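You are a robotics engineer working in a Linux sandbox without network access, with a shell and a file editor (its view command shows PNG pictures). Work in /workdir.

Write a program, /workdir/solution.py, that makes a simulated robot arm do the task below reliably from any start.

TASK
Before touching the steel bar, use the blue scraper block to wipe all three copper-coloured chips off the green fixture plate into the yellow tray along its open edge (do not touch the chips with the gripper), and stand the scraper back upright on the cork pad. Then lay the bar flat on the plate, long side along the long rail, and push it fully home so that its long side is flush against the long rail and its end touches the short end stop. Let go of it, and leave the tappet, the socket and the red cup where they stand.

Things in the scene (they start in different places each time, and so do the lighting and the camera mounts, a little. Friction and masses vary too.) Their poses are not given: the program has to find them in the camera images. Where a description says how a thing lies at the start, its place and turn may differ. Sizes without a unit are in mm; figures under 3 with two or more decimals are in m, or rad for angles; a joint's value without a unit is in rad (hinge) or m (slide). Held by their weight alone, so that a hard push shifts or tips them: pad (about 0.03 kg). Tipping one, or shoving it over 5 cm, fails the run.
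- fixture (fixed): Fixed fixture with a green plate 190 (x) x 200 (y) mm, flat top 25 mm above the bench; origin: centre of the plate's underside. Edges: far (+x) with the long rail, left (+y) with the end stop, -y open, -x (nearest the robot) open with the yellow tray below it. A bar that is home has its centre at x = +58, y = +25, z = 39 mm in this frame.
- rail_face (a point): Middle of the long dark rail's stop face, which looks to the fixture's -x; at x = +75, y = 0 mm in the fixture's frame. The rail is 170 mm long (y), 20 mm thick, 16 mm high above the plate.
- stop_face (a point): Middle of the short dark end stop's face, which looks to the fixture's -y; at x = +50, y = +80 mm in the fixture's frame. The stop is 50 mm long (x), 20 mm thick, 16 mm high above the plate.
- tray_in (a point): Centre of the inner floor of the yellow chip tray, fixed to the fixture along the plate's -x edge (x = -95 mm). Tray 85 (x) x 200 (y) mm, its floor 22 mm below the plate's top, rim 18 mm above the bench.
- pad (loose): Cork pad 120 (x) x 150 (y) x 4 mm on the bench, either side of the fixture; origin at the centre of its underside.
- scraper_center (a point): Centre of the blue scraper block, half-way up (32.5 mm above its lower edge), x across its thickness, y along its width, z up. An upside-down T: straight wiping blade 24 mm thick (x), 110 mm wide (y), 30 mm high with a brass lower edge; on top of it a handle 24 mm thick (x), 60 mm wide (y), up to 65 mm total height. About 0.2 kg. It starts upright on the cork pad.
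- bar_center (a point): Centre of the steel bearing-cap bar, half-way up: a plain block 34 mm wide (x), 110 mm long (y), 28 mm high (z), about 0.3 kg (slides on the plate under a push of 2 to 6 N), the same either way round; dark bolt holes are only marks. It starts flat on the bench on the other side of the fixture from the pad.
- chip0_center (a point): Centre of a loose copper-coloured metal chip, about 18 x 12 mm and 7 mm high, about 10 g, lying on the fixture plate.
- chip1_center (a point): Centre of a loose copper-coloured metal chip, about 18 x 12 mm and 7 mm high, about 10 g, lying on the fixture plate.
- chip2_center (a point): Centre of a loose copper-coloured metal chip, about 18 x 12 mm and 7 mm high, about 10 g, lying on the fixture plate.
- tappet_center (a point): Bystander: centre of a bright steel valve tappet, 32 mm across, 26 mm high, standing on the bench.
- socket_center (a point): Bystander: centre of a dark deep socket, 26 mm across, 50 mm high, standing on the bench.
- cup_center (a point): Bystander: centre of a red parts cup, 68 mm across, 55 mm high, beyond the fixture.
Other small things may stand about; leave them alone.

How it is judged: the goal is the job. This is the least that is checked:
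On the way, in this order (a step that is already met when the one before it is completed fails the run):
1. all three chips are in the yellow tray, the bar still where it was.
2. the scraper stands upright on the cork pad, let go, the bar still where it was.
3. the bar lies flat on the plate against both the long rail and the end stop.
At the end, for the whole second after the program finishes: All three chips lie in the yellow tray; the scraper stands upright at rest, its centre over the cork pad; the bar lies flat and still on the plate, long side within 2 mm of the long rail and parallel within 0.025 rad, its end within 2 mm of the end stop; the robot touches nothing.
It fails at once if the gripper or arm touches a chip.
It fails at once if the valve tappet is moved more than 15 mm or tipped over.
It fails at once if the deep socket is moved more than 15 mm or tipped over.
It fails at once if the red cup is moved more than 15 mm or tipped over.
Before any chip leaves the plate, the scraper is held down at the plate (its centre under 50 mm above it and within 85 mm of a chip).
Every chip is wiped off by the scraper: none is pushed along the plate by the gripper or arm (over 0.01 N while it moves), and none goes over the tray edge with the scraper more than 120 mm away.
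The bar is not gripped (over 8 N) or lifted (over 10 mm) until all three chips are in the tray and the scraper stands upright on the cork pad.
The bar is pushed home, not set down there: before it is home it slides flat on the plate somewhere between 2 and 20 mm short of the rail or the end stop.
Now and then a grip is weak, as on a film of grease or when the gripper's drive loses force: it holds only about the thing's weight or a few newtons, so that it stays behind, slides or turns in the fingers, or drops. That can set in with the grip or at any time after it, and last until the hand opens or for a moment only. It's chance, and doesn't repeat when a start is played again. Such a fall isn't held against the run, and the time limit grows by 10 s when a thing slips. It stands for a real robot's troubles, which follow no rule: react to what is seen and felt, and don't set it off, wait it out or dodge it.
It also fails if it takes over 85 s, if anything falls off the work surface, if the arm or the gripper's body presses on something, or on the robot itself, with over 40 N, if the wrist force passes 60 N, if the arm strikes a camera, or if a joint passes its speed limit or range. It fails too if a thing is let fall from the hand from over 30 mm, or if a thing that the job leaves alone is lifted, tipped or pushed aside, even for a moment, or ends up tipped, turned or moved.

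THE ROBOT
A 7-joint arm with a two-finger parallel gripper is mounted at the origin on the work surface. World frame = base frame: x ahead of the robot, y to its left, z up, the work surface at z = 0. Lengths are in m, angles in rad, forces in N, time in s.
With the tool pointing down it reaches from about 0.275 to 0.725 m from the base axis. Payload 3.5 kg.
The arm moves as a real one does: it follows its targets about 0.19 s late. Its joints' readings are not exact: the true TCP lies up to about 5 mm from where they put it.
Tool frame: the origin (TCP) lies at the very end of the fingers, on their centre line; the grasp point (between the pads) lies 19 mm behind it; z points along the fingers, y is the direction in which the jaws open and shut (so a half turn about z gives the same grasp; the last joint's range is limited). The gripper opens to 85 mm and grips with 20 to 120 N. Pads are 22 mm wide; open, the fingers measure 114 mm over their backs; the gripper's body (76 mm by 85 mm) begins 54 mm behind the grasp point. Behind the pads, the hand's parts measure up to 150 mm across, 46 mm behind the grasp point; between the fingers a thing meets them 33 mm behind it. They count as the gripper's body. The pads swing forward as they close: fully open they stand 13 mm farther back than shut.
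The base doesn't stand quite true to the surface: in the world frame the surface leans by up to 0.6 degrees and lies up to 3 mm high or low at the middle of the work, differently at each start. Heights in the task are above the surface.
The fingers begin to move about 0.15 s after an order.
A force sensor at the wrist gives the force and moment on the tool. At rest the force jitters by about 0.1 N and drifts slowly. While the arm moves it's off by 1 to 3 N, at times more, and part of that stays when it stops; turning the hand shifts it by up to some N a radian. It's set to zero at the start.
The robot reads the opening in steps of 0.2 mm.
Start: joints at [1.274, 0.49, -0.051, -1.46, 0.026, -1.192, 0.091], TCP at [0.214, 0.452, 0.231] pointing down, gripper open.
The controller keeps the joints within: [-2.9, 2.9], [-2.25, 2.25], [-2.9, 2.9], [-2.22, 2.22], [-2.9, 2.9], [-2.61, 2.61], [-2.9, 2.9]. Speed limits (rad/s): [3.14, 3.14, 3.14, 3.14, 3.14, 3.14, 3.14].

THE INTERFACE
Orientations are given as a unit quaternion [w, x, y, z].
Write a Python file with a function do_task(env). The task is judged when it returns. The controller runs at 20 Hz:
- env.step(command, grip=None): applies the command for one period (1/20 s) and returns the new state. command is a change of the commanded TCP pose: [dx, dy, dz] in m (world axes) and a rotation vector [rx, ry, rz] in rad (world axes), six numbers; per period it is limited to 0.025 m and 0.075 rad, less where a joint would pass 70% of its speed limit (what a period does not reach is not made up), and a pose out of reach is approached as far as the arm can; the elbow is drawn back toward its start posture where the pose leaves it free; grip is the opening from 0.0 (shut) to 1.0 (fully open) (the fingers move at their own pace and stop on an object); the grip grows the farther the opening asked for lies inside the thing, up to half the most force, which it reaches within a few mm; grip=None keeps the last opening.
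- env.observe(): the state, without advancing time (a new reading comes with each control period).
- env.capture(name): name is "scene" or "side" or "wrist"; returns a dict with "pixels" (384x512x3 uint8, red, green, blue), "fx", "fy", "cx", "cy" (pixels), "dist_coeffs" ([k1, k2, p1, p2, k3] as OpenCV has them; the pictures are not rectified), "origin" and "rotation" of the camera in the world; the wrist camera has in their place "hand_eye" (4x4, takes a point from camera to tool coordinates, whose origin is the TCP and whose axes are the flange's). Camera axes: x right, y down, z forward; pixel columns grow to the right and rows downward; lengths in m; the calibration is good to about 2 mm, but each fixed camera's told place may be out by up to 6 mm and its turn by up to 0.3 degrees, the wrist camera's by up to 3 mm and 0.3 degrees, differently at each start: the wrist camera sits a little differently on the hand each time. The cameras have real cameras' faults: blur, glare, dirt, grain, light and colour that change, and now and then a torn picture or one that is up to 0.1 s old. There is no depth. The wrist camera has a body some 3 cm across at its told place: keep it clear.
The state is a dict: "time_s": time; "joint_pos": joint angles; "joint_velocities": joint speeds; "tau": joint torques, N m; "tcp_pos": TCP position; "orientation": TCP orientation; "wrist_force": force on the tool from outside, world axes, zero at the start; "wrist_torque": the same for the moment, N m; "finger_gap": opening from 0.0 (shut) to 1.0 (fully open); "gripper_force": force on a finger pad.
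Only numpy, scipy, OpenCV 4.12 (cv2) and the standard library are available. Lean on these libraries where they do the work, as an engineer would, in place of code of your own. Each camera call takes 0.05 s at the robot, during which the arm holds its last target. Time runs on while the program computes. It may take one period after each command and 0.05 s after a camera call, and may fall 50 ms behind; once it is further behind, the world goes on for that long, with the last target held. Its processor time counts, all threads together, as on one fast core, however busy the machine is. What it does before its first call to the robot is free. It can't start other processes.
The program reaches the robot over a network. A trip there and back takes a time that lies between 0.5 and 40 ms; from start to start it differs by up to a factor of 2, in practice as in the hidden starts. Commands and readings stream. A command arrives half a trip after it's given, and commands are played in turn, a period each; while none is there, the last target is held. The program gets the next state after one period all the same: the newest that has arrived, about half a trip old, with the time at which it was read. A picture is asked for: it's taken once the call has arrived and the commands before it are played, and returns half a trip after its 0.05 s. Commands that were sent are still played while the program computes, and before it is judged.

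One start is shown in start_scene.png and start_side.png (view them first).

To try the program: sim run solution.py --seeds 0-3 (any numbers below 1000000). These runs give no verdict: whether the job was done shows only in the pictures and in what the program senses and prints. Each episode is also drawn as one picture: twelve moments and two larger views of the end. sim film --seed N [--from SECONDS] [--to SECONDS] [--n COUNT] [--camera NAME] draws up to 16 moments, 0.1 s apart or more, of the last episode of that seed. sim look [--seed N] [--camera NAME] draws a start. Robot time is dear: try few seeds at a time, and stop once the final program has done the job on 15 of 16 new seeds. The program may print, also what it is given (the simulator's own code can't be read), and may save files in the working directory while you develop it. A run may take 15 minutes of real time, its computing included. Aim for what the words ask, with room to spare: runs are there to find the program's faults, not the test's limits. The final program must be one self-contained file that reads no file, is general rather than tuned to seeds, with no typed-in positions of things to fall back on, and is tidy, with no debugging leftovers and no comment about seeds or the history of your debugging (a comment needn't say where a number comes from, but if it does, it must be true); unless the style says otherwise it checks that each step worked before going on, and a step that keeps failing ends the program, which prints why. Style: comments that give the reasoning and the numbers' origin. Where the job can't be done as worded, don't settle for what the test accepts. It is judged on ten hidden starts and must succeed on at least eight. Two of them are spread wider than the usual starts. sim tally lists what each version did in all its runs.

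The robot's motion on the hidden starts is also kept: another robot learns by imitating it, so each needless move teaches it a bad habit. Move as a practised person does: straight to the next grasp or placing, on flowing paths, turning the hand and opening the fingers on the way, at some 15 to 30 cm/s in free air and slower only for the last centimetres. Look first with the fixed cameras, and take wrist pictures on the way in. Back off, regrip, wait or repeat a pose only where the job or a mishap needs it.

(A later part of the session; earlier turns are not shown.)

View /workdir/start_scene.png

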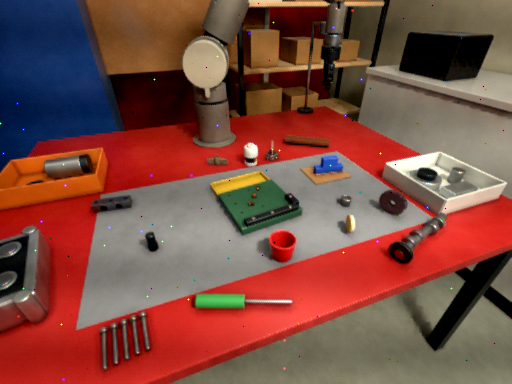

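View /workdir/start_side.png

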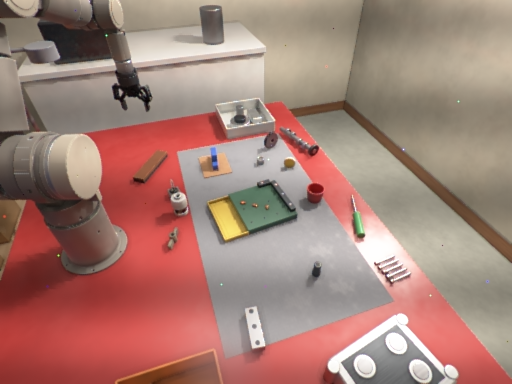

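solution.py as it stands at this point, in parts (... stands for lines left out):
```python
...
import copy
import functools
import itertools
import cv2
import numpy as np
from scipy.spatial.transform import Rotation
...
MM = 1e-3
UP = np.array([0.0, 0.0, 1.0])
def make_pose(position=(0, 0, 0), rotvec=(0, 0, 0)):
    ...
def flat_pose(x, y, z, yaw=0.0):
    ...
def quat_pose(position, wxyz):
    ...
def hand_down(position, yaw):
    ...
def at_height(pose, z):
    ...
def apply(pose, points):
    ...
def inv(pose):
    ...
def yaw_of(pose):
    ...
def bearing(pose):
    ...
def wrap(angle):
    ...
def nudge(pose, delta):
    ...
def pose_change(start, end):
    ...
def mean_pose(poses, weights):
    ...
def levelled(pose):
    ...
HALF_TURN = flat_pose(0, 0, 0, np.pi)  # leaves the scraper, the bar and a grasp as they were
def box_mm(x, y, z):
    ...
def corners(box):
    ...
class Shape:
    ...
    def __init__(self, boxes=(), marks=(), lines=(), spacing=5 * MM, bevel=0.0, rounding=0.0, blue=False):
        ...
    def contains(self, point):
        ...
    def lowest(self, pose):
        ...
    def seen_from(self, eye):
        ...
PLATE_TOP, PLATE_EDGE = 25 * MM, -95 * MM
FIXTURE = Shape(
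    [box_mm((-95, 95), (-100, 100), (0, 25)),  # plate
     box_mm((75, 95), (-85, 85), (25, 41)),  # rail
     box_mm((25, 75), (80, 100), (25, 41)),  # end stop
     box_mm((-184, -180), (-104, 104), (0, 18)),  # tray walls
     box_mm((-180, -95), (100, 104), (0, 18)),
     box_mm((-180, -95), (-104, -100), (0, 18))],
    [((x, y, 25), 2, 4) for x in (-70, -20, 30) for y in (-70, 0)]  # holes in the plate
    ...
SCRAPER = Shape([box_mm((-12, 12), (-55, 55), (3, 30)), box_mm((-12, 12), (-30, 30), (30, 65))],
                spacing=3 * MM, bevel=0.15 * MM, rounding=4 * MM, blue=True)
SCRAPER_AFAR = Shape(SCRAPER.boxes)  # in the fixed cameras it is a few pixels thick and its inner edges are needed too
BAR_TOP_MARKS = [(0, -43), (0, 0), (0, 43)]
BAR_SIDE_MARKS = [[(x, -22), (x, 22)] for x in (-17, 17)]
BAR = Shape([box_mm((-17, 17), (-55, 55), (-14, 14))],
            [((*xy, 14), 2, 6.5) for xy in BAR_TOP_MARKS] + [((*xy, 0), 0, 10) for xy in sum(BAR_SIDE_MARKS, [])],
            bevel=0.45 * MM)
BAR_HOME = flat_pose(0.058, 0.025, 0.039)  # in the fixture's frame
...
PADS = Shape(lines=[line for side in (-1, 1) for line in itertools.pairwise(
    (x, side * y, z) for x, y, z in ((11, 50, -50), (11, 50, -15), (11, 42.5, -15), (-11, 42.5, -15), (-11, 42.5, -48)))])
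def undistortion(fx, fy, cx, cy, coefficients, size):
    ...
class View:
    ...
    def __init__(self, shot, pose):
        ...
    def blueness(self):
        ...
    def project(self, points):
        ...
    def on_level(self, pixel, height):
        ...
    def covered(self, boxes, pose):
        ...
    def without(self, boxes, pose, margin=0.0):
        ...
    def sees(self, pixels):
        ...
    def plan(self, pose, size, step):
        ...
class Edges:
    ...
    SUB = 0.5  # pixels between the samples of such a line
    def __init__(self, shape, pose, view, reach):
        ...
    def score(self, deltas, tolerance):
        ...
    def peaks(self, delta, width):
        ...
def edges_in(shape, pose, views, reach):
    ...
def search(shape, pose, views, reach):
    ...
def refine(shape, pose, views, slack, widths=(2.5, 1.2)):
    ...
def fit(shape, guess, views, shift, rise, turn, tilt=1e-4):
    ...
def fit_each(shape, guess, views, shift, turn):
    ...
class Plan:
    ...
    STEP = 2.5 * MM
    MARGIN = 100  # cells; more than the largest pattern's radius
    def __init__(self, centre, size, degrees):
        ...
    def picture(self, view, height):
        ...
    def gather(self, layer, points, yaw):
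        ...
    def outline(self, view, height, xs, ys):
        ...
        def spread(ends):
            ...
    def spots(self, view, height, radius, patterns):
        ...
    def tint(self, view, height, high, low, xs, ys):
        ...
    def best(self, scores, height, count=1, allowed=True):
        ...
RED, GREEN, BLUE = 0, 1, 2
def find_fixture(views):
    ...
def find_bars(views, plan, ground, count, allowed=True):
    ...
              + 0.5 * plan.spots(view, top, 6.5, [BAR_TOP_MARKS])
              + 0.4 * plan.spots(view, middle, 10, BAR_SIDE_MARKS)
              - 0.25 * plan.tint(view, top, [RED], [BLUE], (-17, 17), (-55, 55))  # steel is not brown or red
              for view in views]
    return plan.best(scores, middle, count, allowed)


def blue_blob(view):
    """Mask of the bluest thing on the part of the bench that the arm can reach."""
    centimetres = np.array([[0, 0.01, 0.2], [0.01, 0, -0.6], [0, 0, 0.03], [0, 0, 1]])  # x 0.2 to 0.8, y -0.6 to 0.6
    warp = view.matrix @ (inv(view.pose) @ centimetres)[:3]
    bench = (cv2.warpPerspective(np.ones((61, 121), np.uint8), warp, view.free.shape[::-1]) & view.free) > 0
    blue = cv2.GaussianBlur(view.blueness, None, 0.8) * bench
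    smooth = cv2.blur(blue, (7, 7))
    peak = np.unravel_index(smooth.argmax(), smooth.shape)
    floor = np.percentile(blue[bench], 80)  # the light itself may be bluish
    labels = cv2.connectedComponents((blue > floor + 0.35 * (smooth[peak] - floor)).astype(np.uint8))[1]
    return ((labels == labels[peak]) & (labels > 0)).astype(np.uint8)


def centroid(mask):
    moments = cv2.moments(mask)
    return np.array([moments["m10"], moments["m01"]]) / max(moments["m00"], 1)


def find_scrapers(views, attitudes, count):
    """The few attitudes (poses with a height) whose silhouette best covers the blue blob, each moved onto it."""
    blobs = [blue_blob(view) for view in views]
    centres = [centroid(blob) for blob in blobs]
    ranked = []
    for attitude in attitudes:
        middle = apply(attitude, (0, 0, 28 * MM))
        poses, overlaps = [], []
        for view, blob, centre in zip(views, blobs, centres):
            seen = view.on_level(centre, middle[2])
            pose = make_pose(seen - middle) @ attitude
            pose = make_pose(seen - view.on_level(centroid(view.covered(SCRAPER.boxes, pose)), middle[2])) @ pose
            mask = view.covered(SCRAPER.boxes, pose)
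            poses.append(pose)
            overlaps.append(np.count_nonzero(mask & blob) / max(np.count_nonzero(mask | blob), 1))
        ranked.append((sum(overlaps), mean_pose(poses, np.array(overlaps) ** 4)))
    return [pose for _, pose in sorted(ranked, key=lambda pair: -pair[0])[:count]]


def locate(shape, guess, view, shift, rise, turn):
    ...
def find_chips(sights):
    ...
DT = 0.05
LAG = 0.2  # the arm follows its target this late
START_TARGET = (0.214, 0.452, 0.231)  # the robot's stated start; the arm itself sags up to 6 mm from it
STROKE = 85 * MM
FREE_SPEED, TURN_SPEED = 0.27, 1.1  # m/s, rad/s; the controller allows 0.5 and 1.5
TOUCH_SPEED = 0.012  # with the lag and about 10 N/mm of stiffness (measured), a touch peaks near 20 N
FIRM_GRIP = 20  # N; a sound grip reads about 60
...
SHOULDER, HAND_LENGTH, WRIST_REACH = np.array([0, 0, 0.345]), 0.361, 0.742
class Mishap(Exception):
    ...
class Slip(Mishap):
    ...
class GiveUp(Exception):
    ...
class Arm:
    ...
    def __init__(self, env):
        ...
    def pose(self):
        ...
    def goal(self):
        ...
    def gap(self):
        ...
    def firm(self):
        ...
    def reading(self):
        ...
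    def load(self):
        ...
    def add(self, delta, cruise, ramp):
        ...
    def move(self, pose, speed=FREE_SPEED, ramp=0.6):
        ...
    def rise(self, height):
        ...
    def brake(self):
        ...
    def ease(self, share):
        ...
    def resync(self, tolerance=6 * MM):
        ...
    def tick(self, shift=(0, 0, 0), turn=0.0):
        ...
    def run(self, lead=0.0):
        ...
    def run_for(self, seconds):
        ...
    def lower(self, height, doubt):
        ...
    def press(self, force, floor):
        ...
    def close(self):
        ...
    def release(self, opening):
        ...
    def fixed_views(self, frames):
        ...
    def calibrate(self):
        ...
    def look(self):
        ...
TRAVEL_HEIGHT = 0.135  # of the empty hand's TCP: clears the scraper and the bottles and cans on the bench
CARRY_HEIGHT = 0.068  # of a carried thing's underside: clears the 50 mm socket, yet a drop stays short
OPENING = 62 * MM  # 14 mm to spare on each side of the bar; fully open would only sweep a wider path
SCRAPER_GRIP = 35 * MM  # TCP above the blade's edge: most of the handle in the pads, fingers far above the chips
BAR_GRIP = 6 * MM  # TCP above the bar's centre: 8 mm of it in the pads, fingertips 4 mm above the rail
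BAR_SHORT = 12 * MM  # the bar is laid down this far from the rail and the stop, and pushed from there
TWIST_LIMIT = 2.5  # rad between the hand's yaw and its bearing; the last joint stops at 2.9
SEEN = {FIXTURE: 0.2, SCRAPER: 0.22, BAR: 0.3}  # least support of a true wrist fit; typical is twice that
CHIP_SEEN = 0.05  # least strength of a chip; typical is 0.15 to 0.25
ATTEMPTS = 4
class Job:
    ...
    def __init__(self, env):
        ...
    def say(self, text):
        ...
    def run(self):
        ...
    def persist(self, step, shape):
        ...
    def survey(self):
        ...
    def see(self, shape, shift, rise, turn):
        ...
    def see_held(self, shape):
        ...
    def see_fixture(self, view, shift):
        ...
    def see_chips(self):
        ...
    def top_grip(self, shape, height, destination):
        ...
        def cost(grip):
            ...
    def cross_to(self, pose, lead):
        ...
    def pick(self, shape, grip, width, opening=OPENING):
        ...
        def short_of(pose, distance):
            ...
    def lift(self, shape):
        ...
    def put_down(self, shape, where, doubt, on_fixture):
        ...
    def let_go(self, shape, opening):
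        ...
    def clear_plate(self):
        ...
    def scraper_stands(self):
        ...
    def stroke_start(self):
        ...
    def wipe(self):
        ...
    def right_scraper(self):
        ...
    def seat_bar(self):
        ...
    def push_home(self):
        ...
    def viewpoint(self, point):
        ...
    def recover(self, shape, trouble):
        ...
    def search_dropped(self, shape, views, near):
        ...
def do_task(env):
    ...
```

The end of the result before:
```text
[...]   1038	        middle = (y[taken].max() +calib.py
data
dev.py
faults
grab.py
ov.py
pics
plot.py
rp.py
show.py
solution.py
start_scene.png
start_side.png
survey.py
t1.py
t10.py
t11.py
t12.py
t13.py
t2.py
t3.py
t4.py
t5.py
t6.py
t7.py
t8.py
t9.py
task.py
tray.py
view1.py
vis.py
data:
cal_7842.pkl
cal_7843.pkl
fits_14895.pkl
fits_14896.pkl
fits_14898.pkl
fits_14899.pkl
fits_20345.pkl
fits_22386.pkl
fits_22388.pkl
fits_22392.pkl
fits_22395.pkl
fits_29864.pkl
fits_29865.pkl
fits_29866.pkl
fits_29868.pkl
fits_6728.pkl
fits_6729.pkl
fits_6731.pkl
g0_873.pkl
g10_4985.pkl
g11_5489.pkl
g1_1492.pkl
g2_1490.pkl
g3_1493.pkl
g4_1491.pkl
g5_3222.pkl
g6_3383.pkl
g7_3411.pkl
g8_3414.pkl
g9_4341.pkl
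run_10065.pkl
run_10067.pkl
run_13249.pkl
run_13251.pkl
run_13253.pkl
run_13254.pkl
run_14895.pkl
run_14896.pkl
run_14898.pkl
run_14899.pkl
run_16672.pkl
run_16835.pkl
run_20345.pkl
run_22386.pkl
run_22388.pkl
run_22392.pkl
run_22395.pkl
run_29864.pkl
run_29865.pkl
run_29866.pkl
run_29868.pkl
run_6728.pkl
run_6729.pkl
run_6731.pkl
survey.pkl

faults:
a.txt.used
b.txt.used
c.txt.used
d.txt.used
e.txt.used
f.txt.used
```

```bash
cd /workdir && cat -n solution.py | sed -n '1034,$p'; sed -n 278,291p solution.py; cat dev.py rp.py t10.py
```

```text
  1034	    def stroke_start(self):
  1035	        """The blade's pose behind as many chips as one stroke takes."""
  1036	        x, y = self.chips.T
  1037	        taken = y < y.min() + 86 * MM  # leaves 12 mm of the 110 mm blade beyond the outer chips
  1038	        middle = (y[taken].max() + y[taken].min()) / 2
  1039	        # Half a chip, half the blade and 12 mm of room behind the last chip, but 5 mm short of the rail.
  1040	        behind = min(x[np.abs(y - middle) < 68 * MM].max() + 35 * MM, 58 * MM)
  1041	        if behind > 7 * MM:  # level with the end stop: keep the blade's end 6 mm from it
  1042	            middle = min(middle, 19 * MM)
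  1043	        return self.place[FIXTURE] @ flat_pose(behind, middle, PLATE_TOP)
  1044	
  1045	    def wipe(self):
  1046	        """One stroke, lightly pressed on the plate, to the tray's edge; then lift and look for chips left."""
  1047	        arm = self.arm
  1048	        touched = self.put_down(SCRAPER, self.stroke_start, 4 * MM, on_fixture=True)
  1049	        if self.slipped or not touched or not arm.firm:
  1050	            self.let_go(SCRAPER, arm.gap + 20 * MM)
  1051	            raise Slip("the grip is too weak to wipe with")
  1052	        fixture, floor = self.place[FIXTURE], arm.pose[2, 3] - 4 * MM
  1053	        # The blade's face ends 9 mm past the edge, its centre still over the plate should the grip fail there.
  1054	        # The stroke is brisk to the end, so that the chips land clear of the plate's side.
  1055	        length = (inv(fixture) @ arm.pose @ self.held)[0, 3] - (PLATE_EDGE + 3 * MM)
  1056	        arm.move(make_pose(-length * fixture[:3, 0]) @ arm.goal, 0.16, 0.25)
  1057	        # Joint friction makes the TCP dip about 2 mm (measured) as the shoulder reverses into the stroke.
  1058	        arm.add(np.r_[1.5 * MM * UP, 0, 0, 0], 0.1, 0.1)
  1059	        self.chips = None
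  1060	        while len(arm.queue):
  1061	            arm.tick(arm.press(5, floor))
  1062	            if not arm.firm:
  1063	                arm.ease(0.8)
  1064	                self.let_go(SCRAPER, arm.gap + 20 * MM)
  1065	                raise Slip("the grip gave way during the stroke")
  1066	            if np.linalg.norm(arm.load()[:2]) > 20:
  1067	                arm.ease(1.0)
  1068	                raise Mishap("the blade has caught on something")
  1069	        self.place[SCRAPER] = levelled(arm.goal @ self.held)
  1070	        arm.rise(arm.goal[2, 3] + CARRY_HEIGHT - PLATE_TOP)
  1071	        arm.run(0.15)
  1072	        chips = find_chips([(self.see_held(SCRAPER), fixture)])
  1073	        if chips[:, 2].max() > CHIP_SEEN or self.slipped:
  1074	            self.see_chips()
  1075	        else:
  1076	            self.chips = chips[:0, :2]
  1077	
  1078	    def right_scraper(self):
  1079	        """Take the toppled scraper across its handle and stand it on the pad by tilting the hand.
  1080	
  1081	        The hand turns it through 77 degrees; it rocks upright through the last 13 (it would tip over at 25).
  1082	        """
  1083	        arm = self.arm
  1084	        if self.place[SCRAPER][2, 0] < 0:
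  1085	            self.place[SCRAPER] = self.place[SCRAPER] @ HALF_TURN
  1086	        if self.place[SCRAPER][2, 0] < np.cos(np.radians(50)):
  1087	            raise GiveUp("the scraper has fallen on its end or its head")
  1088	        # At the pad the hand leans sideways and a little toward the base: in reach, and far from a singular wrist.
  1089	        outer_side = np.sign(self.stand[1, 3] - self.place[FIXTURE][1, 3])
  1090	        if self.place[SCRAPER][:2, 2] @ self.place[SCRAPER][:2, 3] > 0:
  1091	            # Handle away from the base: the camera ends on top, so the hand may lie almost flat, over the plate.
  1092	            grip = make_pose((-6 * MM, 0, 48 * MM), (0, -np.radians(90), 0))
  1093	            lean = -outer_side * np.radians(120)
  1094	        else:
  1095	            # The last joint's range puts the camera underneath: lean 15 degrees now, to need only 62 at the pad.
  1096	            grip = make_pose((-6 * MM, 0, 48 * MM), (0, -np.radians(90 + 15), 0)) @ HALF_TURN
  1097	            lean = outer_side * np.radians(100)
  1098	        self.pick(SCRAPER, grip, 60 * MM, STROKE)
  1099	        spot = flat_pose(*self.stand[:3, 3], bearing(self.stand) + lean)
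  1100	        lying, rocking = (spot @ make_pose(rotvec=(0, -np.radians(angle), 0)) @ inv(self.held) for angle in (90, 13))
  1101	        arm.rise(0.11)
  1102	        self.cross_to(make_pose(rocking[:3, 3] - lying[:3, 3] + 0.06 * UP) @ lying, lead=0.1)
  1103	        arm.move(make_pose(0.04 * UP) @ rocking)
  1104	        arm.run(-LAG)
  1105	        arm.resync()
  1106	        arm.move(make_pose(0.02 * UP) @ rocking, 0.06, 0.3)
  1107	        arm.run(0.2)
  1108	        arm.lower(rocking[2, 3] + 3 * MM, 8 * MM)
  1109	        self.held, self.place[SCRAPER] = None, spot
  1110	        arm.release(STROKE)
  1111	        arm.run(-0.3)
  1112	        arm.move(make_pose(0.02 * UP) @ arm.goal @ flat_pose(0, 0, -0.06), 0.15, 0.45)
  1113	        arm.run(0.2)
  1114	        arm.move(self.viewpoint(spot[:3, 3]))
  1115	        arm.run(-LAG)
  1116	        arm.resync()
  1117	        self.see(SCRAPER, 25 * MM, 8 * MM, 0.15)
  1118	
  1119	    # ---- the bar
  1120	
  1121	    def seat_bar(self):
  1122	        arm = self.arm
  1123	        if not arm.gripped:
  1124	            self.pick(BAR, self.top_grip(BAR, BAR_GRIP, self.place[FIXTURE] @ BAR_HOME), 34 * MM)
  1125	            self.other_bars = []
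  1126	            self.lift(BAR)
  1127	        short = BAR_HOME @ flat_pose(-BAR_SHORT, -BAR_SHORT, 0)
  1128	        touched = self.put_down(BAR, lambda: self.place[FIXTURE] @ short, 2.5 * MM, on_fixture=True)
  1129	        pushed = touched and arm.firm and self.push_home()
  1130	        # If the bar has slid up between the pads, the far finger is beside the rail and has little room to open.
  1131	        self.let_go(BAR, arm.gap + (24 if pushed else 8) * MM)
  1132	        arm.rise(arm.goal[2, 3] + 0.06)
  1133	        arm.run(-LAG)
  1134	        for _ in range(2):
  1135	            view, _ = arm.look()
  1136	            self.see_fixture(view.without(BAR.boxes, self.place[BAR], 3 * MM), 5 * MM)
  1137	            home = self.place[FIXTURE] @ BAR_HOME
  1138	            bar, support = fit(BAR, home, [view], 5 * MM, 0, 0.05)
  1139	            gaps, skew = -(inv(home) @ bar)[:2, 3], yaw_of(inv(home) @ bar)
  1140	            report = f"{gaps[0] / MM:.1f} mm from the rail, {gaps[1] / MM:.1f} mm from the stop, {skew:.3f} rad askew"
  1141	            # Inside the task's 2 mm and 0.025 rad; the picture is good to about 0.5 mm and 0.007 rad.
  1142	            if support > SEEN[BAR] and np.abs(gaps).max() < 1.5 * MM and abs(skew) < 0.018:
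  1143	                self.say(f"the bar is home: {report}")
  1144	                return
  1145	        raise Slip(f"it is not home: {report}" if support > SEEN[BAR] else "it is not home")
  1146	
  1147	    def push_home(self):
  1148	        """Slide the held bar over the plate into the corner. True if both the rail and the stop push back."""
  1149	        arm = self.arm
  1150	        home, axes = self.place[FIXTURE] @ BAR_HOME, self.place[FIXTURE][:3, :2]
  1151	        floor = arm.pose[2, 3] - 2.5 * MM
  1152	        speed, steady = np.zeros(2), 0
  1153	        for count in range(70):
  1154	            left = -(inv(home) @ arm.pose @ self.held)[:2, 3]
  1155	            against = -arm.load()[:3] @ axes
  1156	            # 9 N is more than the sliding friction; where the camera says there is still a gap, insist on more.
  1157	            wanted = np.where(left > 2 * MM, 16, 9)
  1158	            # Brisk while there is a gap, then by force; 0.7 mm/s per N suits the arm's 3 N/mm sideways (measured).
  1159	            brisk = np.minimum(5 * (left - LAG * speed), 0.025)
  1160	            by_force = 0.7 * MM * (wanted - against)
  1161	            speed = np.minimum(speed + 0.008, np.where(against < 7, np.maximum(brisk, by_force), by_force))
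  1162	            # A corner that meets the rail first twists the wrist; yielding to that lays the side flush.
  1163	            twist = arm.load()[5]
  1164	            turn = 0.0015 * (twist - np.clip(twist, -0.12, 0.12)) * (against[0] > 3)
  1165	            # For the first steps the peak of the touch is still dying away; rising for it would unseat the bar.
  1166	            arm.tick(axes @ speed * DT + arm.press(7, floor) * (count > 4), turn)
  1167	            steady = steady + 1 if np.all(against > wanted - 2) else 0
  1168	            if steady == 3 or left.min() < -6 * MM:
  1169	                break
  1170	        arm.ease(0.6)  # else the hand would spring forward as the fingers open
  1171	        return steady == 3 and left.max() < 3 * MM
  1172	
  1173	    # ---- after a mishap
  1174	
  1175	    def viewpoint(self, point):
  1176	        """A level pose of the hand from which the wrist camera sees a point clear of the fingers."""
  1177	        return hand_down((*point[:2], TRAVEL_HEIGHT + 0.03), yaw_of(self.arm.goal)) @ flat_pose(-0.03, 0, 0)
  1178	
  1179	    def recover(self, shape, trouble):
  1180	        """Stop and, unless the thing is still in hand, find out how it lies."""
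  1181	        arm = self.arm
  1182	        near = self.place[shape][:3, 3]
  1183	        if self.held is not None:  # a thing that drops flies on about half as far as the hand goes meanwhile
  1184	            near = (arm.last_firm @ self.held + arm.pose @ self.held)[:3, 3] / 2
  1185	        arm.brake()
  1186	        if arm.gripped:
  1187	            arm.rise(arm.goal[2, 3] + min(0.03, TRAVEL_HEIGHT - arm.goal[2, 3]))
  1188	            arm.run()
  1189	            return
  1190	        self.held = None
  1191	        if isinstance(trouble, Slip) and np.linalg.norm((near - self.place[shape][:3, 3])[:2]) < 20 * MM:
  1192	            # Mostly it has simply stayed behind, which one look from here shows.
  1193	            arm.opening = OPENING
  1194	            arm.run(-LAG - DT)
  1195	            pose, support = fit(shape, self.place[shape], [arm.look()[0]], 6 * MM, 5 * MM, 0.06)
  1196	            if support > 1.4 * SEEN[shape]:
  1197	                self.place[shape] = levelled(pose)
  1198	                return
  1199	        if shape is SCRAPER and self.stand is not None:
  1200	            self.chips = None  # a falling scraper may have scattered them
  1201	        above = self.viewpoint(near)
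  1202	        arm.rise(above[2, 3])
  1203	        arm.run(0.4)
  1204	        arm.opening = OPENING
  1205	        # The first picture is taken 7 cm to one side, toward the base: two places give height and tilt.
  1206	        aside = above @ flat_pose(0, -np.copysign(0.07, above[:2, 1] @ near[:2]), 0)
  1207	        views = []
  1208	        for pose in (aside, above):
  1209	            self.cross_to(pose, lead=-LAG)
  1210	            arm.resync()
  1211	            views.append(arm.look()[0])
  1212	        pose, support = self.search_dropped(shape, views[::-1], near)
  1213	        if support > SEEN[shape]:
  1214	            self.place[shape] = levelled(pose)
  1215	        elif shape is BAR and self.other_bars:
  1216	            self.place[BAR] = self.other_bars.pop(0)
  1217	        else:
  1218	            self.place[shape] = pose
  1219	            raise Mishap("it cannot be made out near where it was lost")
  1220	
  1221	    def search_dropped(self, shape, views, near):
  1222	        """Pose and support of a thing that may lie on the bench, on the plate, or aslant over an edge."""
  1223	        grounds = self.place[FIXTURE][2, 3] + np.array([0, 13, 26]) * MM
  1224	        if shape is SCRAPER:
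  1225	            lying = make_pose((0, 0, 12 * MM), (0, np.pi / 2, 0))
  1226	            yaws = np.radians(np.arange(0, 360, 12))
  1227	            attitudes = [flat_pose(0, 0, z, yaw) @ lying for z in grounds for yaw in yaws]
  1228	            attitudes += [flat_pose(0, 0, z, yaw) for z in grounds for yaw in yaws[:15]]
  1229	            guesses = find_scrapers(views, attitudes, 5)
  1230	        else:
  1231	            plan = Plan(near[:2], (0.36, 0.36), np.arange(-90, 90, 7.5))
  1232	            guesses = [pose for z in grounds for pose in find_bars(views, plan, z, 2)]
  1233	        fits = []
  1234	        for guess, slant in itertools.product(guesses, np.radians([0, -18, 18])):
  1235	            pose = search(shape, guess @ make_pose(rotvec=(slant, 0, 0)), views, [10 * MM] * 3 + [0, 0, 0.07])
  1236	            fits.append(refine(shape, pose, views, [10 * MM] * 3 + [0.3] * 3, (6, 4, 2.5, 1.2)))
  1237	        pose, support = max(fits, key=lambda result: result[1])
  1238	        # A small tilt hardly shows from above. Things mostly lie flat, so take that if it fits about as well.
  1239	        axis = np.abs(pose[2, :3]).argmax()
  1240	        up = pose[:3, axis] * np.sign(pose[2, axis])
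  1241	        flat = nudge(pose, np.r_[0, 0, 0, Rotation.align_vectors(UP, up)[0].as_rotvec()])
  1242	        flat, flat_support = fit(shape, flat, views, 4 * MM, 4 * MM, 0.03)
  1243	        return (flat, flat_support) if flat_support > 0.92 * support else (pose, support)
  1244	
  1245	
  1246	def do_task(env):
  1247	    try:
  1248	        Job(env).run()
  1249	    except GiveUp as reason:
  1250	        print(f"Stopped: {reason}.")
        self.offsets = np.arange(-half, half + 1) * self.SUB
        wide = np.arange(-half - 2, half + 3) * self.SUB
        line = (pixels[:, None] + across[:, None] * wide[:, None]).astype(np.float32)
        along = along.astype(np.float32)[:, None]
        image = view.blueness if shape.blue else view.image
        colour = sum(cv2.remap(image, line + k * along, None, cv2.INTER_LINEAR, borderMode=cv2.BORDER_REPLICATE)
                     for k in (-1.3, 0, 1.3)) / 3  # three parallel lines, against grain
        change = colour[:, :-4] - colour[:, 4:]
        # Blue must be on the inside; other things may be lighter or darker than what is behind them.
        self.contrast = np.maximum(change, 0) if shape.blue else np.linalg.norm(change, axis=2)
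        self.contrast *= cv2.remap(view.free, line[:, 2:-2].copy(), None, cv2.INTER_NEAREST)
        # Saturating, so that a few glaring edges cannot outvote many faint ones.
        self.strength = self.contrast / (self.contrast + 30)

import sys,os,pickle,glob; sys.path.insert(0,'/workdir')
import numpy as np
np.set_printoptions(suppress=True,linewidth=200)
import solution as S
from scipy.spatial.transform import Rotation
def fmt(p): return "%s %s"%((p[:3,3]*1e3).round(1),np.degrees(Rotation.from_matrix(p[:3,:3]).as_euler("xyz")).round(1))
NAME={S.FIXTURE:'F',S.SCRAPER:'S',S.BAR:'B',S.PADS:'P',S.SCRAPER_AFAR:'A'}
class Rec:
    def __init__(s,env,fault): s.env=env;s.log=[];s.pics=[];s.st=env.observe();s.fault=fault;s.path=0;s.left=0;s.fits=[]
    def observe(s): s.st=s.env.observe();return s.st
    def step(s,c,g=None):
        gap=s.st['finger_gap']*85
        if s.fault and s.fault[0] in 'SB':
            what,dist,n=s.fault
            if s.st['gripper_force']>20 and (gap<28)==(what=='S'):
                s.path+=np.linalg.norm(c[:3])*1e3
                if (eval(dist,dict(c=c,z=s.st['tcp_pos'][2],path=s.path)) if isinstance(dist,str) else s.path>=dist): s.fault=None;s.left=n;s.g=(27 if what=='S' else 37)/85;print('  INJECT',what,s.st['time_s'],s.st['tcp_pos'].round(3))
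        if s.left and g==0: s.left-=1;g=s.g
        s.st=s.env.step(c,g);s.log.append((np.array(c),g,s.st));return s.st
    def capture(s,n):
        b=s.st;a=s.env.capture(n);s.pics.append((n,a,b,s.env.observe()));return a
def do_task(env):
    fault=None
    for f in sorted(glob.glob('/workdir/faults/*.txt')):
        try: os.rename(f,f+'.used')
        except OSError: continue
        fault=eval(open(f+'.used').read());break
    r=Rec(env,fault);tag='%d'%os.getpid();print('tag',tag,fault)
    ref=S.refine
    def refine(shape,pose,views,*a):
        p,u=ref(shape,pose,views,*a);r.fits.append((r.st['time_s'],NAME[shape],p,u));return p,u
    S.refine=refine
    sd=S.Job.search_dropped
    def search_dropped(j,*a):
        k=len(r.fits);p,u=sd(j,*a);del r.fits[k:];print('  dropped at',fmt(p),round(u,2));return p,u
    S.Job.search_dropped=search_dropped
    lo=S.Arm.lower
    def lower(a,h,d):
        t=lo(a,h,d);print('  touch',t,round((a.pose[2,3]-h)*1e3,1),end=';');return t
    S.Arm.lower=lower
    if fault and fault[0]=='T':
        lift=S.Job.lift
        def topple(j,shape):
            S.Job.lift=lift;lift(j,shape);a=j.arm;_,share,sign,yaw=fault
            p=j.stand[:3,3]*(1-share)+j.stroke_start()[:3,3]*share;p[2]=j.stand[2,3]+(.025 if share>.9 else 0)
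            if share>.9:p[1]-=.02;p[0]-=.02
            T=S.flat_pose(*p,S.yaw_of(j.stand)+yaw)@S.make_pose((0,0,.010),(0,sign*.6,0))@S.inv(j.held)
            if sign>0:
                T=S.flat_pose(*p,S.yaw_of(j.stand)+yaw)@S.make_pose((0,0,.002))@S.inv(j.held)
                j.cross_to(S.make_pose((0,0,.05))@T,0);a.move(T,.08);a.run(-.3);a.release(.085);a.run(-.3)
                T=S.make_pose((0,0,.010))@T;a.move(T);a.run(0);T=S.flat_pose(*p,S.yaw_of(j.stand)+yaw)[:3,0]*.075
                a.free_steps=-50;a.move(S.make_pose(T+(0,0,.0))@a.goal,.05);a.run(-.4)
                a.move(S.make_pose((0,0,.07))@a.goal,.1);a.run(-.2);j.held=None;j.place[shape]=S.flat_pose(*(p+T*.7))
                raise S.Mishap('pushed over on purpose')
            j.cross_to(S.make_pose((0,0,.05))@T,0);a.move(T,.08);a.run(-.3);a.release(.085);a.run(-.5)
            a.move(S.make_pose((0,0,.07))@a.goal,.1);a.run(-.2);j.held=None;j.place[shape]=S.flat_pose(*p)
            raise S.Mishap('toppled on purpose')
        S.Job.lift=topple
    try: S.do_task(r)
    finally:
        print('  sup',' '.join('%s%.2f'%(n,u) for t,n,p,u in r.fits))
        for n in('scene','side'): r.capture(n)
        pickle.dump((r.log,r.pics),open('/workdir/data/run_%s.pkl'%tag,'wb'));pickle.dump(r.fits,open('/workdir/data/fits_%s.pkl'%tag,'wb'))
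import pickle,numpy as np
from solution import *
np.set_printoptions(suppress=True,linewidth=200)
def fmt(pose):
    return "%s %s" % ((pose[:3, 3] / MM).round(1), np.degrees(Rotation.from_matrix(pose[:3, :3]).as_euler("xyz")).round(1))
def draw(v,items,z=3):
    im=cv2.resize(v.image.clip(0,255).astype(np.uint8)[...,::-1],None,fx=z,fy=z,interpolation=cv2.INTER_CUBIC)
    for sh,p in items:
        for u in v.project(apply(p,sh.seen_from(apply(inv(p),v.pose[:3,3]))[0])): cv2.circle(im,tuple(int(a) for a in (u+.5)*z),1,(255,0,255),-1)
    return im
class Fake:
    def __init__(s,p): s.p=p
    def capture(s,n): return s.p[1]
    def observe(s): return s.p[3]
def load(tag):
    log,pics=pickle.load(open('data/run_%s.pkl'%tag,'rb'))
    arm=Arm(Fake(pics[0]));arm.calibrate()
    def look(t):
        p=min((p for p in pics if p[0]=='wrist'),key=lambda p:abs(p[3]['time_s']-t))
        arm.env.p=p;arm.state=p[2];return arm.look()
    return log,pics,arm,look
from rp import *
import glob,time
fs=sorted(glob.glob('data/g*.pkl'),key=lambda f:int(f.split('g')[1].split('_')[0]))
class E:
    def __init__(s,d): s.d=d;s.k=0
    def observe(s): return s.d['s']
    def capture(s,n): s.k+=1;return s.d[n][s.k%3]
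P=lambda p:'(%d %d %d)'%(*(p[:2,3]*1e3),np.degrees(yaw_of(p)))
for f in fs:
    d=pickle.load(open(f,'rb'));j=Job(E(d));t=time.process_time();j.survey()
    print(f[5:8],round(time.process_time()-t,2),*[P(j.place[k]) for k in(FIXTURE,SCRAPER,BAR)],(j.chips*1e3).round().tolist(),((j.arm.hand_eye-d['wrist'][0]['hand_eye'])[:3,3]*1e3).round(1))
for tag,F,t1,t2 in(('13253',(542,-107.1,-4.6,2.9),9.7,13.4),('13249',(602.5,75.8,.3,-11.5),9,13.2),('13251',(588,-37.3,-4.5,-5.7),7.6,11.5),('13254',(560.5,-32.5,-1.3,-2.9),7.6,10.9),('16672',(610.8,78.3,-2,-6.8),9.2,12.6),('16835',(563.4,59.8,-4.5,8.8),7.1,10.4)):
    log,pics,arm,look=load(tag);F=flat_pose(*np.array(F[:3])*MM,np.radians(F[3]))
    H=flat_pose(0,0,.034)@inv(hand_down((0,0,0),np.pi/2))
    print(tag,[(find_chips([(v.without(SCRAPER.boxes,tool@H,.003),F)])*1e3).round().tolist() for v,tool in map(look,(t1,t2))])
```

```bash
cd /workdir && cat > t14.py <<'E'
from rp import *
import glob,time,sys
def starts():
    for f in sorted(glob.glob('data/g*.pkl'),key=lambda f:int(f.split('g')[1].split('_')[0])):
        d=pickle.load(open(f,'rb'));yield f[5:8],d,None
    for f in sorted(glob.glob('data/fits_*.pkl')):
        tag=f[10:-4];log,pics=pickle.load(open('data/run_%s.pkl'%tag,'rb'));fits=pickle.load(open(f,'rb'))
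        d=dict(s=pics[0][2],wrist=[pics[0][1]]*3,scene=[p[1] for p in pics[1:4]],side=[p[1] for p in pics[4:7]])
        yield tag,d,fits
class E:
    def __init__(s,d): s.d=d;s.k=0
    def observe(s): return s.d['s']
    def capture(s,n): s.k+=1;return s.d[n][s.k%3]
P=lambda p:'(%d %d %d)'%(*(p[:2,3]*1e3),np.degrees(yaw_of(p)))
if __name__=='__main__':
  for tag,d,fits in starts():
    j=Job(E(d));t=time.process_time();j.survey()
    print(tag,round(time.process_time()-t,2),*[P(j.place[k]) for k in(FIXTURE,SCRAPER,BAR)],(j.chips*1e3).round().tolist())
E
python t14.py > base14.txt; cat base14.txt
cat > t15.py <<'E'
from t14 import *
ims=[]
for tag,d,fits in starts():
    if tag=='14896':
        a=Arm(E(d));vs=a.fixed_views(3)
        for v in vs:
            b=blue_blob(v)
            ims.append(np.hstack([v.image[...,::-1].clip(0,255).astype(np.uint8),cv2.cvtColor((v.blueness*2).clip(0,255).astype(np.uint8),cv2.COLOR_GRAY2BGR),cv2.cvtColor(b*255,cv2.COLOR_GRAY2BGR)]))
cv2.imwrite('pics/a.png',np.vstack(ims))
E
python t15.py
```

View /workdir/pics/a.png

```text
g0_ 0.71 (604 83 -13) (473 -187 15) (590 331 -37) [[-60.0, 5.0], [-25.0, -34.0], [-40.0, 37.0]]
g1_ 0.58 (570 -83 -11) (465 -374 1) (357 376 -11) [[-15.0, -32.0], [-29.0, 3.0], [8.0, 28.0]]
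g2_ 0.59 (638 -47 12) (537 -427 -13) (499 373 -5) [[-9.0, 31.0], [-37.0, -34.0], [-45.0, -1.0]]
g3_ 0.65 (549 -110 2) (481 -412 -16) (395 386 3) [[-17.0, -29.0], [-22.0, 27.0], [5.0, -3.0]]
g4_ 0.6 (599 79 -12) (489 -226 4) (440 312 13) [[-29.0, 31.0], [6.0, -37.0], [6.0, 2.0]]
g5_ 0.61 (592 -36 -5) (447 252 -17) (538 -391 -5) [[0.0, 25.0], [-30.0, -28.0], [-49.0, 3.0]]
g6_ 0.6 (563 -30 -3) (485 312 -22) (562 -299 32) [[-23.0, 25.0], [-53.0, -25.0], [-61.0, 1.0]]
g7_ 0.58 (609 81 -7) (506 -273 19) (484 291 -5) [[-5.0, -28.0], [-55.0, 4.0], [-32.0, 28.0]]
g8_ 0.59 (571 52 8) (489 326 -9) (377 -288 -29) [[-57.0, -2.0], [-20.0, -29.0], [-56.0, 29.0]]
g9_ 0.59 (612 -73 8) (495 290 2) (360 -261 -38) [[3.0, 31.0], [-7.0, 4.0], [-12.0, -29.0]]
g10 0.58 (616 -50 -10) (479 -308 0) (366 241 -1) [[-8.0, -32.0], [-44.0, 30.0], [0.0, -2.0]]
g11 0.56 (638 -69 -13) (518 255 -5) (452 -325 -6) [[-29.0, -28.0], [-21.0, 26.0], [-55.0, 3.0]]
14895 0.54 (567 42 -12) (447 338 1) (346 -260 -19) [[-33.0, -29.0], [-28.0, 31.0], [-64.0, -1.0]]
14896 0.53 (634 -95 -11) (486 145 -10) (366 -403 -10) [[-17.0, 0.0], [-33.0, 35.0], [-58.0, -23.0]]
14898 0.59 (562 -91 3) (449 267 8) (425 -317 -35) [[-38.0, 33.0], [-58.0, -8.0], [-63.0, -31.0]]
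14899 0.62 (560 -109 0) (449 170 24) (479 -346 1) [[-21.0, 0.0], [-68.0, -30.0], [-21.0, 28.0]]
20345 0.61 (566 -27 -11) (452 -360 -4) (583 285 -9) [[-14.0, -29.0], [-17.0, -1.0], [-70.0, 34.0]]
22386 0.63 (604 83 -13) (474 -187 16) (588 332 -36) [[-26.0, -34.0], [-61.0, 3.0], [-41.0, 37.0]]
22388 0.62 (612 -73 8) (495 290 3) (360 -261 -38) [[3.0, 31.0], [-7.0, 4.0], [-12.0, -29.0]]
22392 0.66 (616 -50 -10) (479 -308 0) (366 240 -1) [[-8.0, -32.0], [-44.0, 30.0], [0.0, -2.0]]
22395 0.71 (638 -69 -13) (518 255 -5) (452 -325 -6) [[-29.0, -28.0], [-21.0, 25.0], [-55.0, 3.0]]
29864 0.66 (609 51 -9) (532 -285 -13) (551 246 -16) [[6.0, -32.0], [7.0, 32.0], [9.0, 7.0]]
29865 0.62 (600 -13 -13) (490 240 -9) (438 -204 41) [[4.0, -2.0], [-51.0, -27.0], [-6.0, 29.0]]
29866 0.61 (561 -23 -7) (454 -337 -16) (472 255 9) [[10.0, 23.0], [-9.0, 4.0], [-63.0, -24.0]]
29868 0.81 (633 32 10) (516 356 -6) (539 -327 -37) [[-17.0, -23.0], [-66.0, 28.0], [2.0, 2.0]]
6728 0.61 (552 -108 -4) (412 -388 14) (526 297 18) [[-44.0, 1.0], [-41.0, 31.0], [-56.0, -33.0]]
6729 0.64 (605 20 -3) (463 371 7) (561 -376 10) [[-5.0, 30.0], [-33.0, 0.0], [-19.0, -34.0]]
6731 0.57 (630 -12 -11) (560 298 9) (425 -390 21) [[-61.0, 28.0], [-12.0, -30.0], [-17.0, 1.0]]
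```

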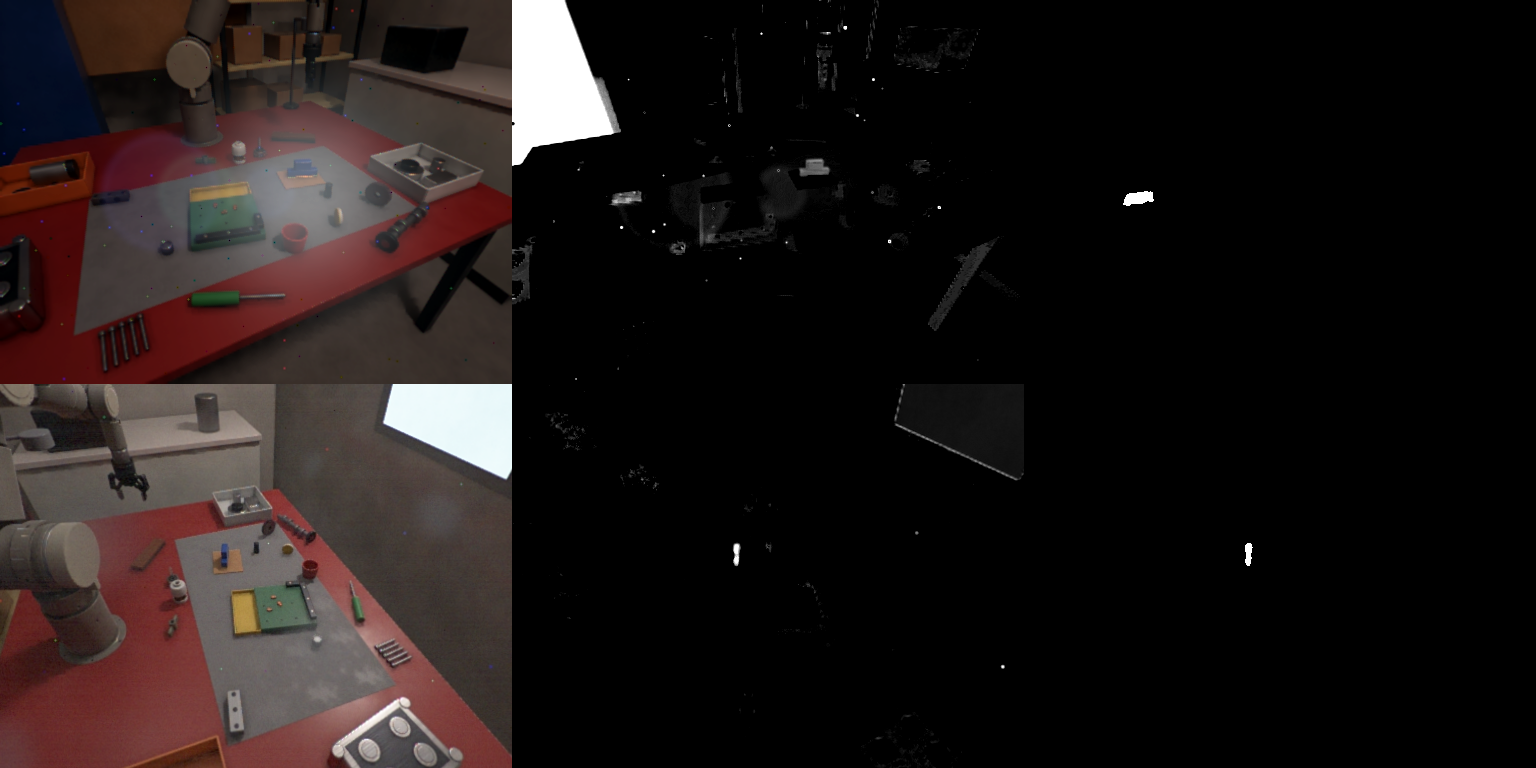

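```bash
cd /workdir && cp solution.py v1.py && python - <<'E'
s=open('solution.py').read()
a=s.index('def blue_blob(view):');b=s.index('def centroid(mask):')
s=s[:a]+'''def blue_blobs(views):
    """In each view, the mask of the blue thing that they agree on: a lens flare can turn anything blue in one."""
    centimetres = np.array([[0, 0.01, 0.2], [0.01, 0, -0.6], [0, 0, 0.03], [0, 0, 1]])  # x 0.2 to 0.8, y -0.6 to 0.6
    warps = [view.matrix @ (inv(view.pose) @ centimetres)[:3] for view in views]
    blues = [cv2.GaussianBlur(view.blueness, None, 0.8) * view.free for view in views]
    smooths = [cv2.blur(blue, (7, 7)) for blue in blues]
    # Square roots, so that fairly blue in two views beats very blue in one.
    votes = sum(np.sqrt(np.abs(cv2.warpPerspective(smooth, warp, (121, 61), flags=cv2.WARP_INVERSE_MAP)))
                for smooth, warp in zip(smooths, warps))
    spot = cv2.circle(np.zeros(votes.shape, np.uint8), cv2.minMaxLoc(cv2.blur(votes, (2, 2)))[3], 4, 1, -1)
    blobs = []
    for blue, smooth, warp in zip(blues, smooths, warps):
        bench, near = (cv2.warpPerspective(area, warp, blue.shape[::-1]) > 0 for area in (np.ones_like(spot), spot))
        peak = np.unravel_index((smooth * near).argmax(), smooth.shape)
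        floor = np.percentile(blue[bench], 80)  # the light itself may be bluish
        labels = cv2.connectedComponents((blue * bench > floor + 0.35 * (smooth[peak] - floor)).astype(np.uint8))[1]
        blobs.append(((labels == labels[peak]) & (labels > 0)).astype(np.uint8))
    return blobs


'''+s[b:]
s=s.replace("blobs = [blue_blob(view) for view in views]","blobs = blue_blobs(views)")
open('solution.py','w').write(s)
E
python t14.py > new14.txt; diff <(cut -d' ' -f1,3- base14.txt) <(cut -d' ' -f1,3- new14.txt); sim film --seed 24 --n 8 --from 14 2>&1 | tail -2
```

```text
8c8
< g7_ (609 81 -7) (506 -273 19) (484 291 -5) [[-5.0, -28.0], [-55.0, 4.0], [-32.0, 28.0]]
---
> g7_ (609 81 -7) (505 -273 22) (484 291 -5) [[-5.0, -28.0], [-55.0, 4.0], [-32.0, 28.0]]
14c14
< 14896 (634 -95 -11) (486 145 -10) (366 -403 -10) [[-17.0, 0.0], [-33.0, 35.0], [-58.0, -23.0]]
---
> 14896 (634 -95 -11) (507 243 -19) (366 -403 -10) [[-17.0, 0.0], [-33.0, 35.0], [-58.0, -23.0]]
picture: /workdir/pics/part_1_24.png
```

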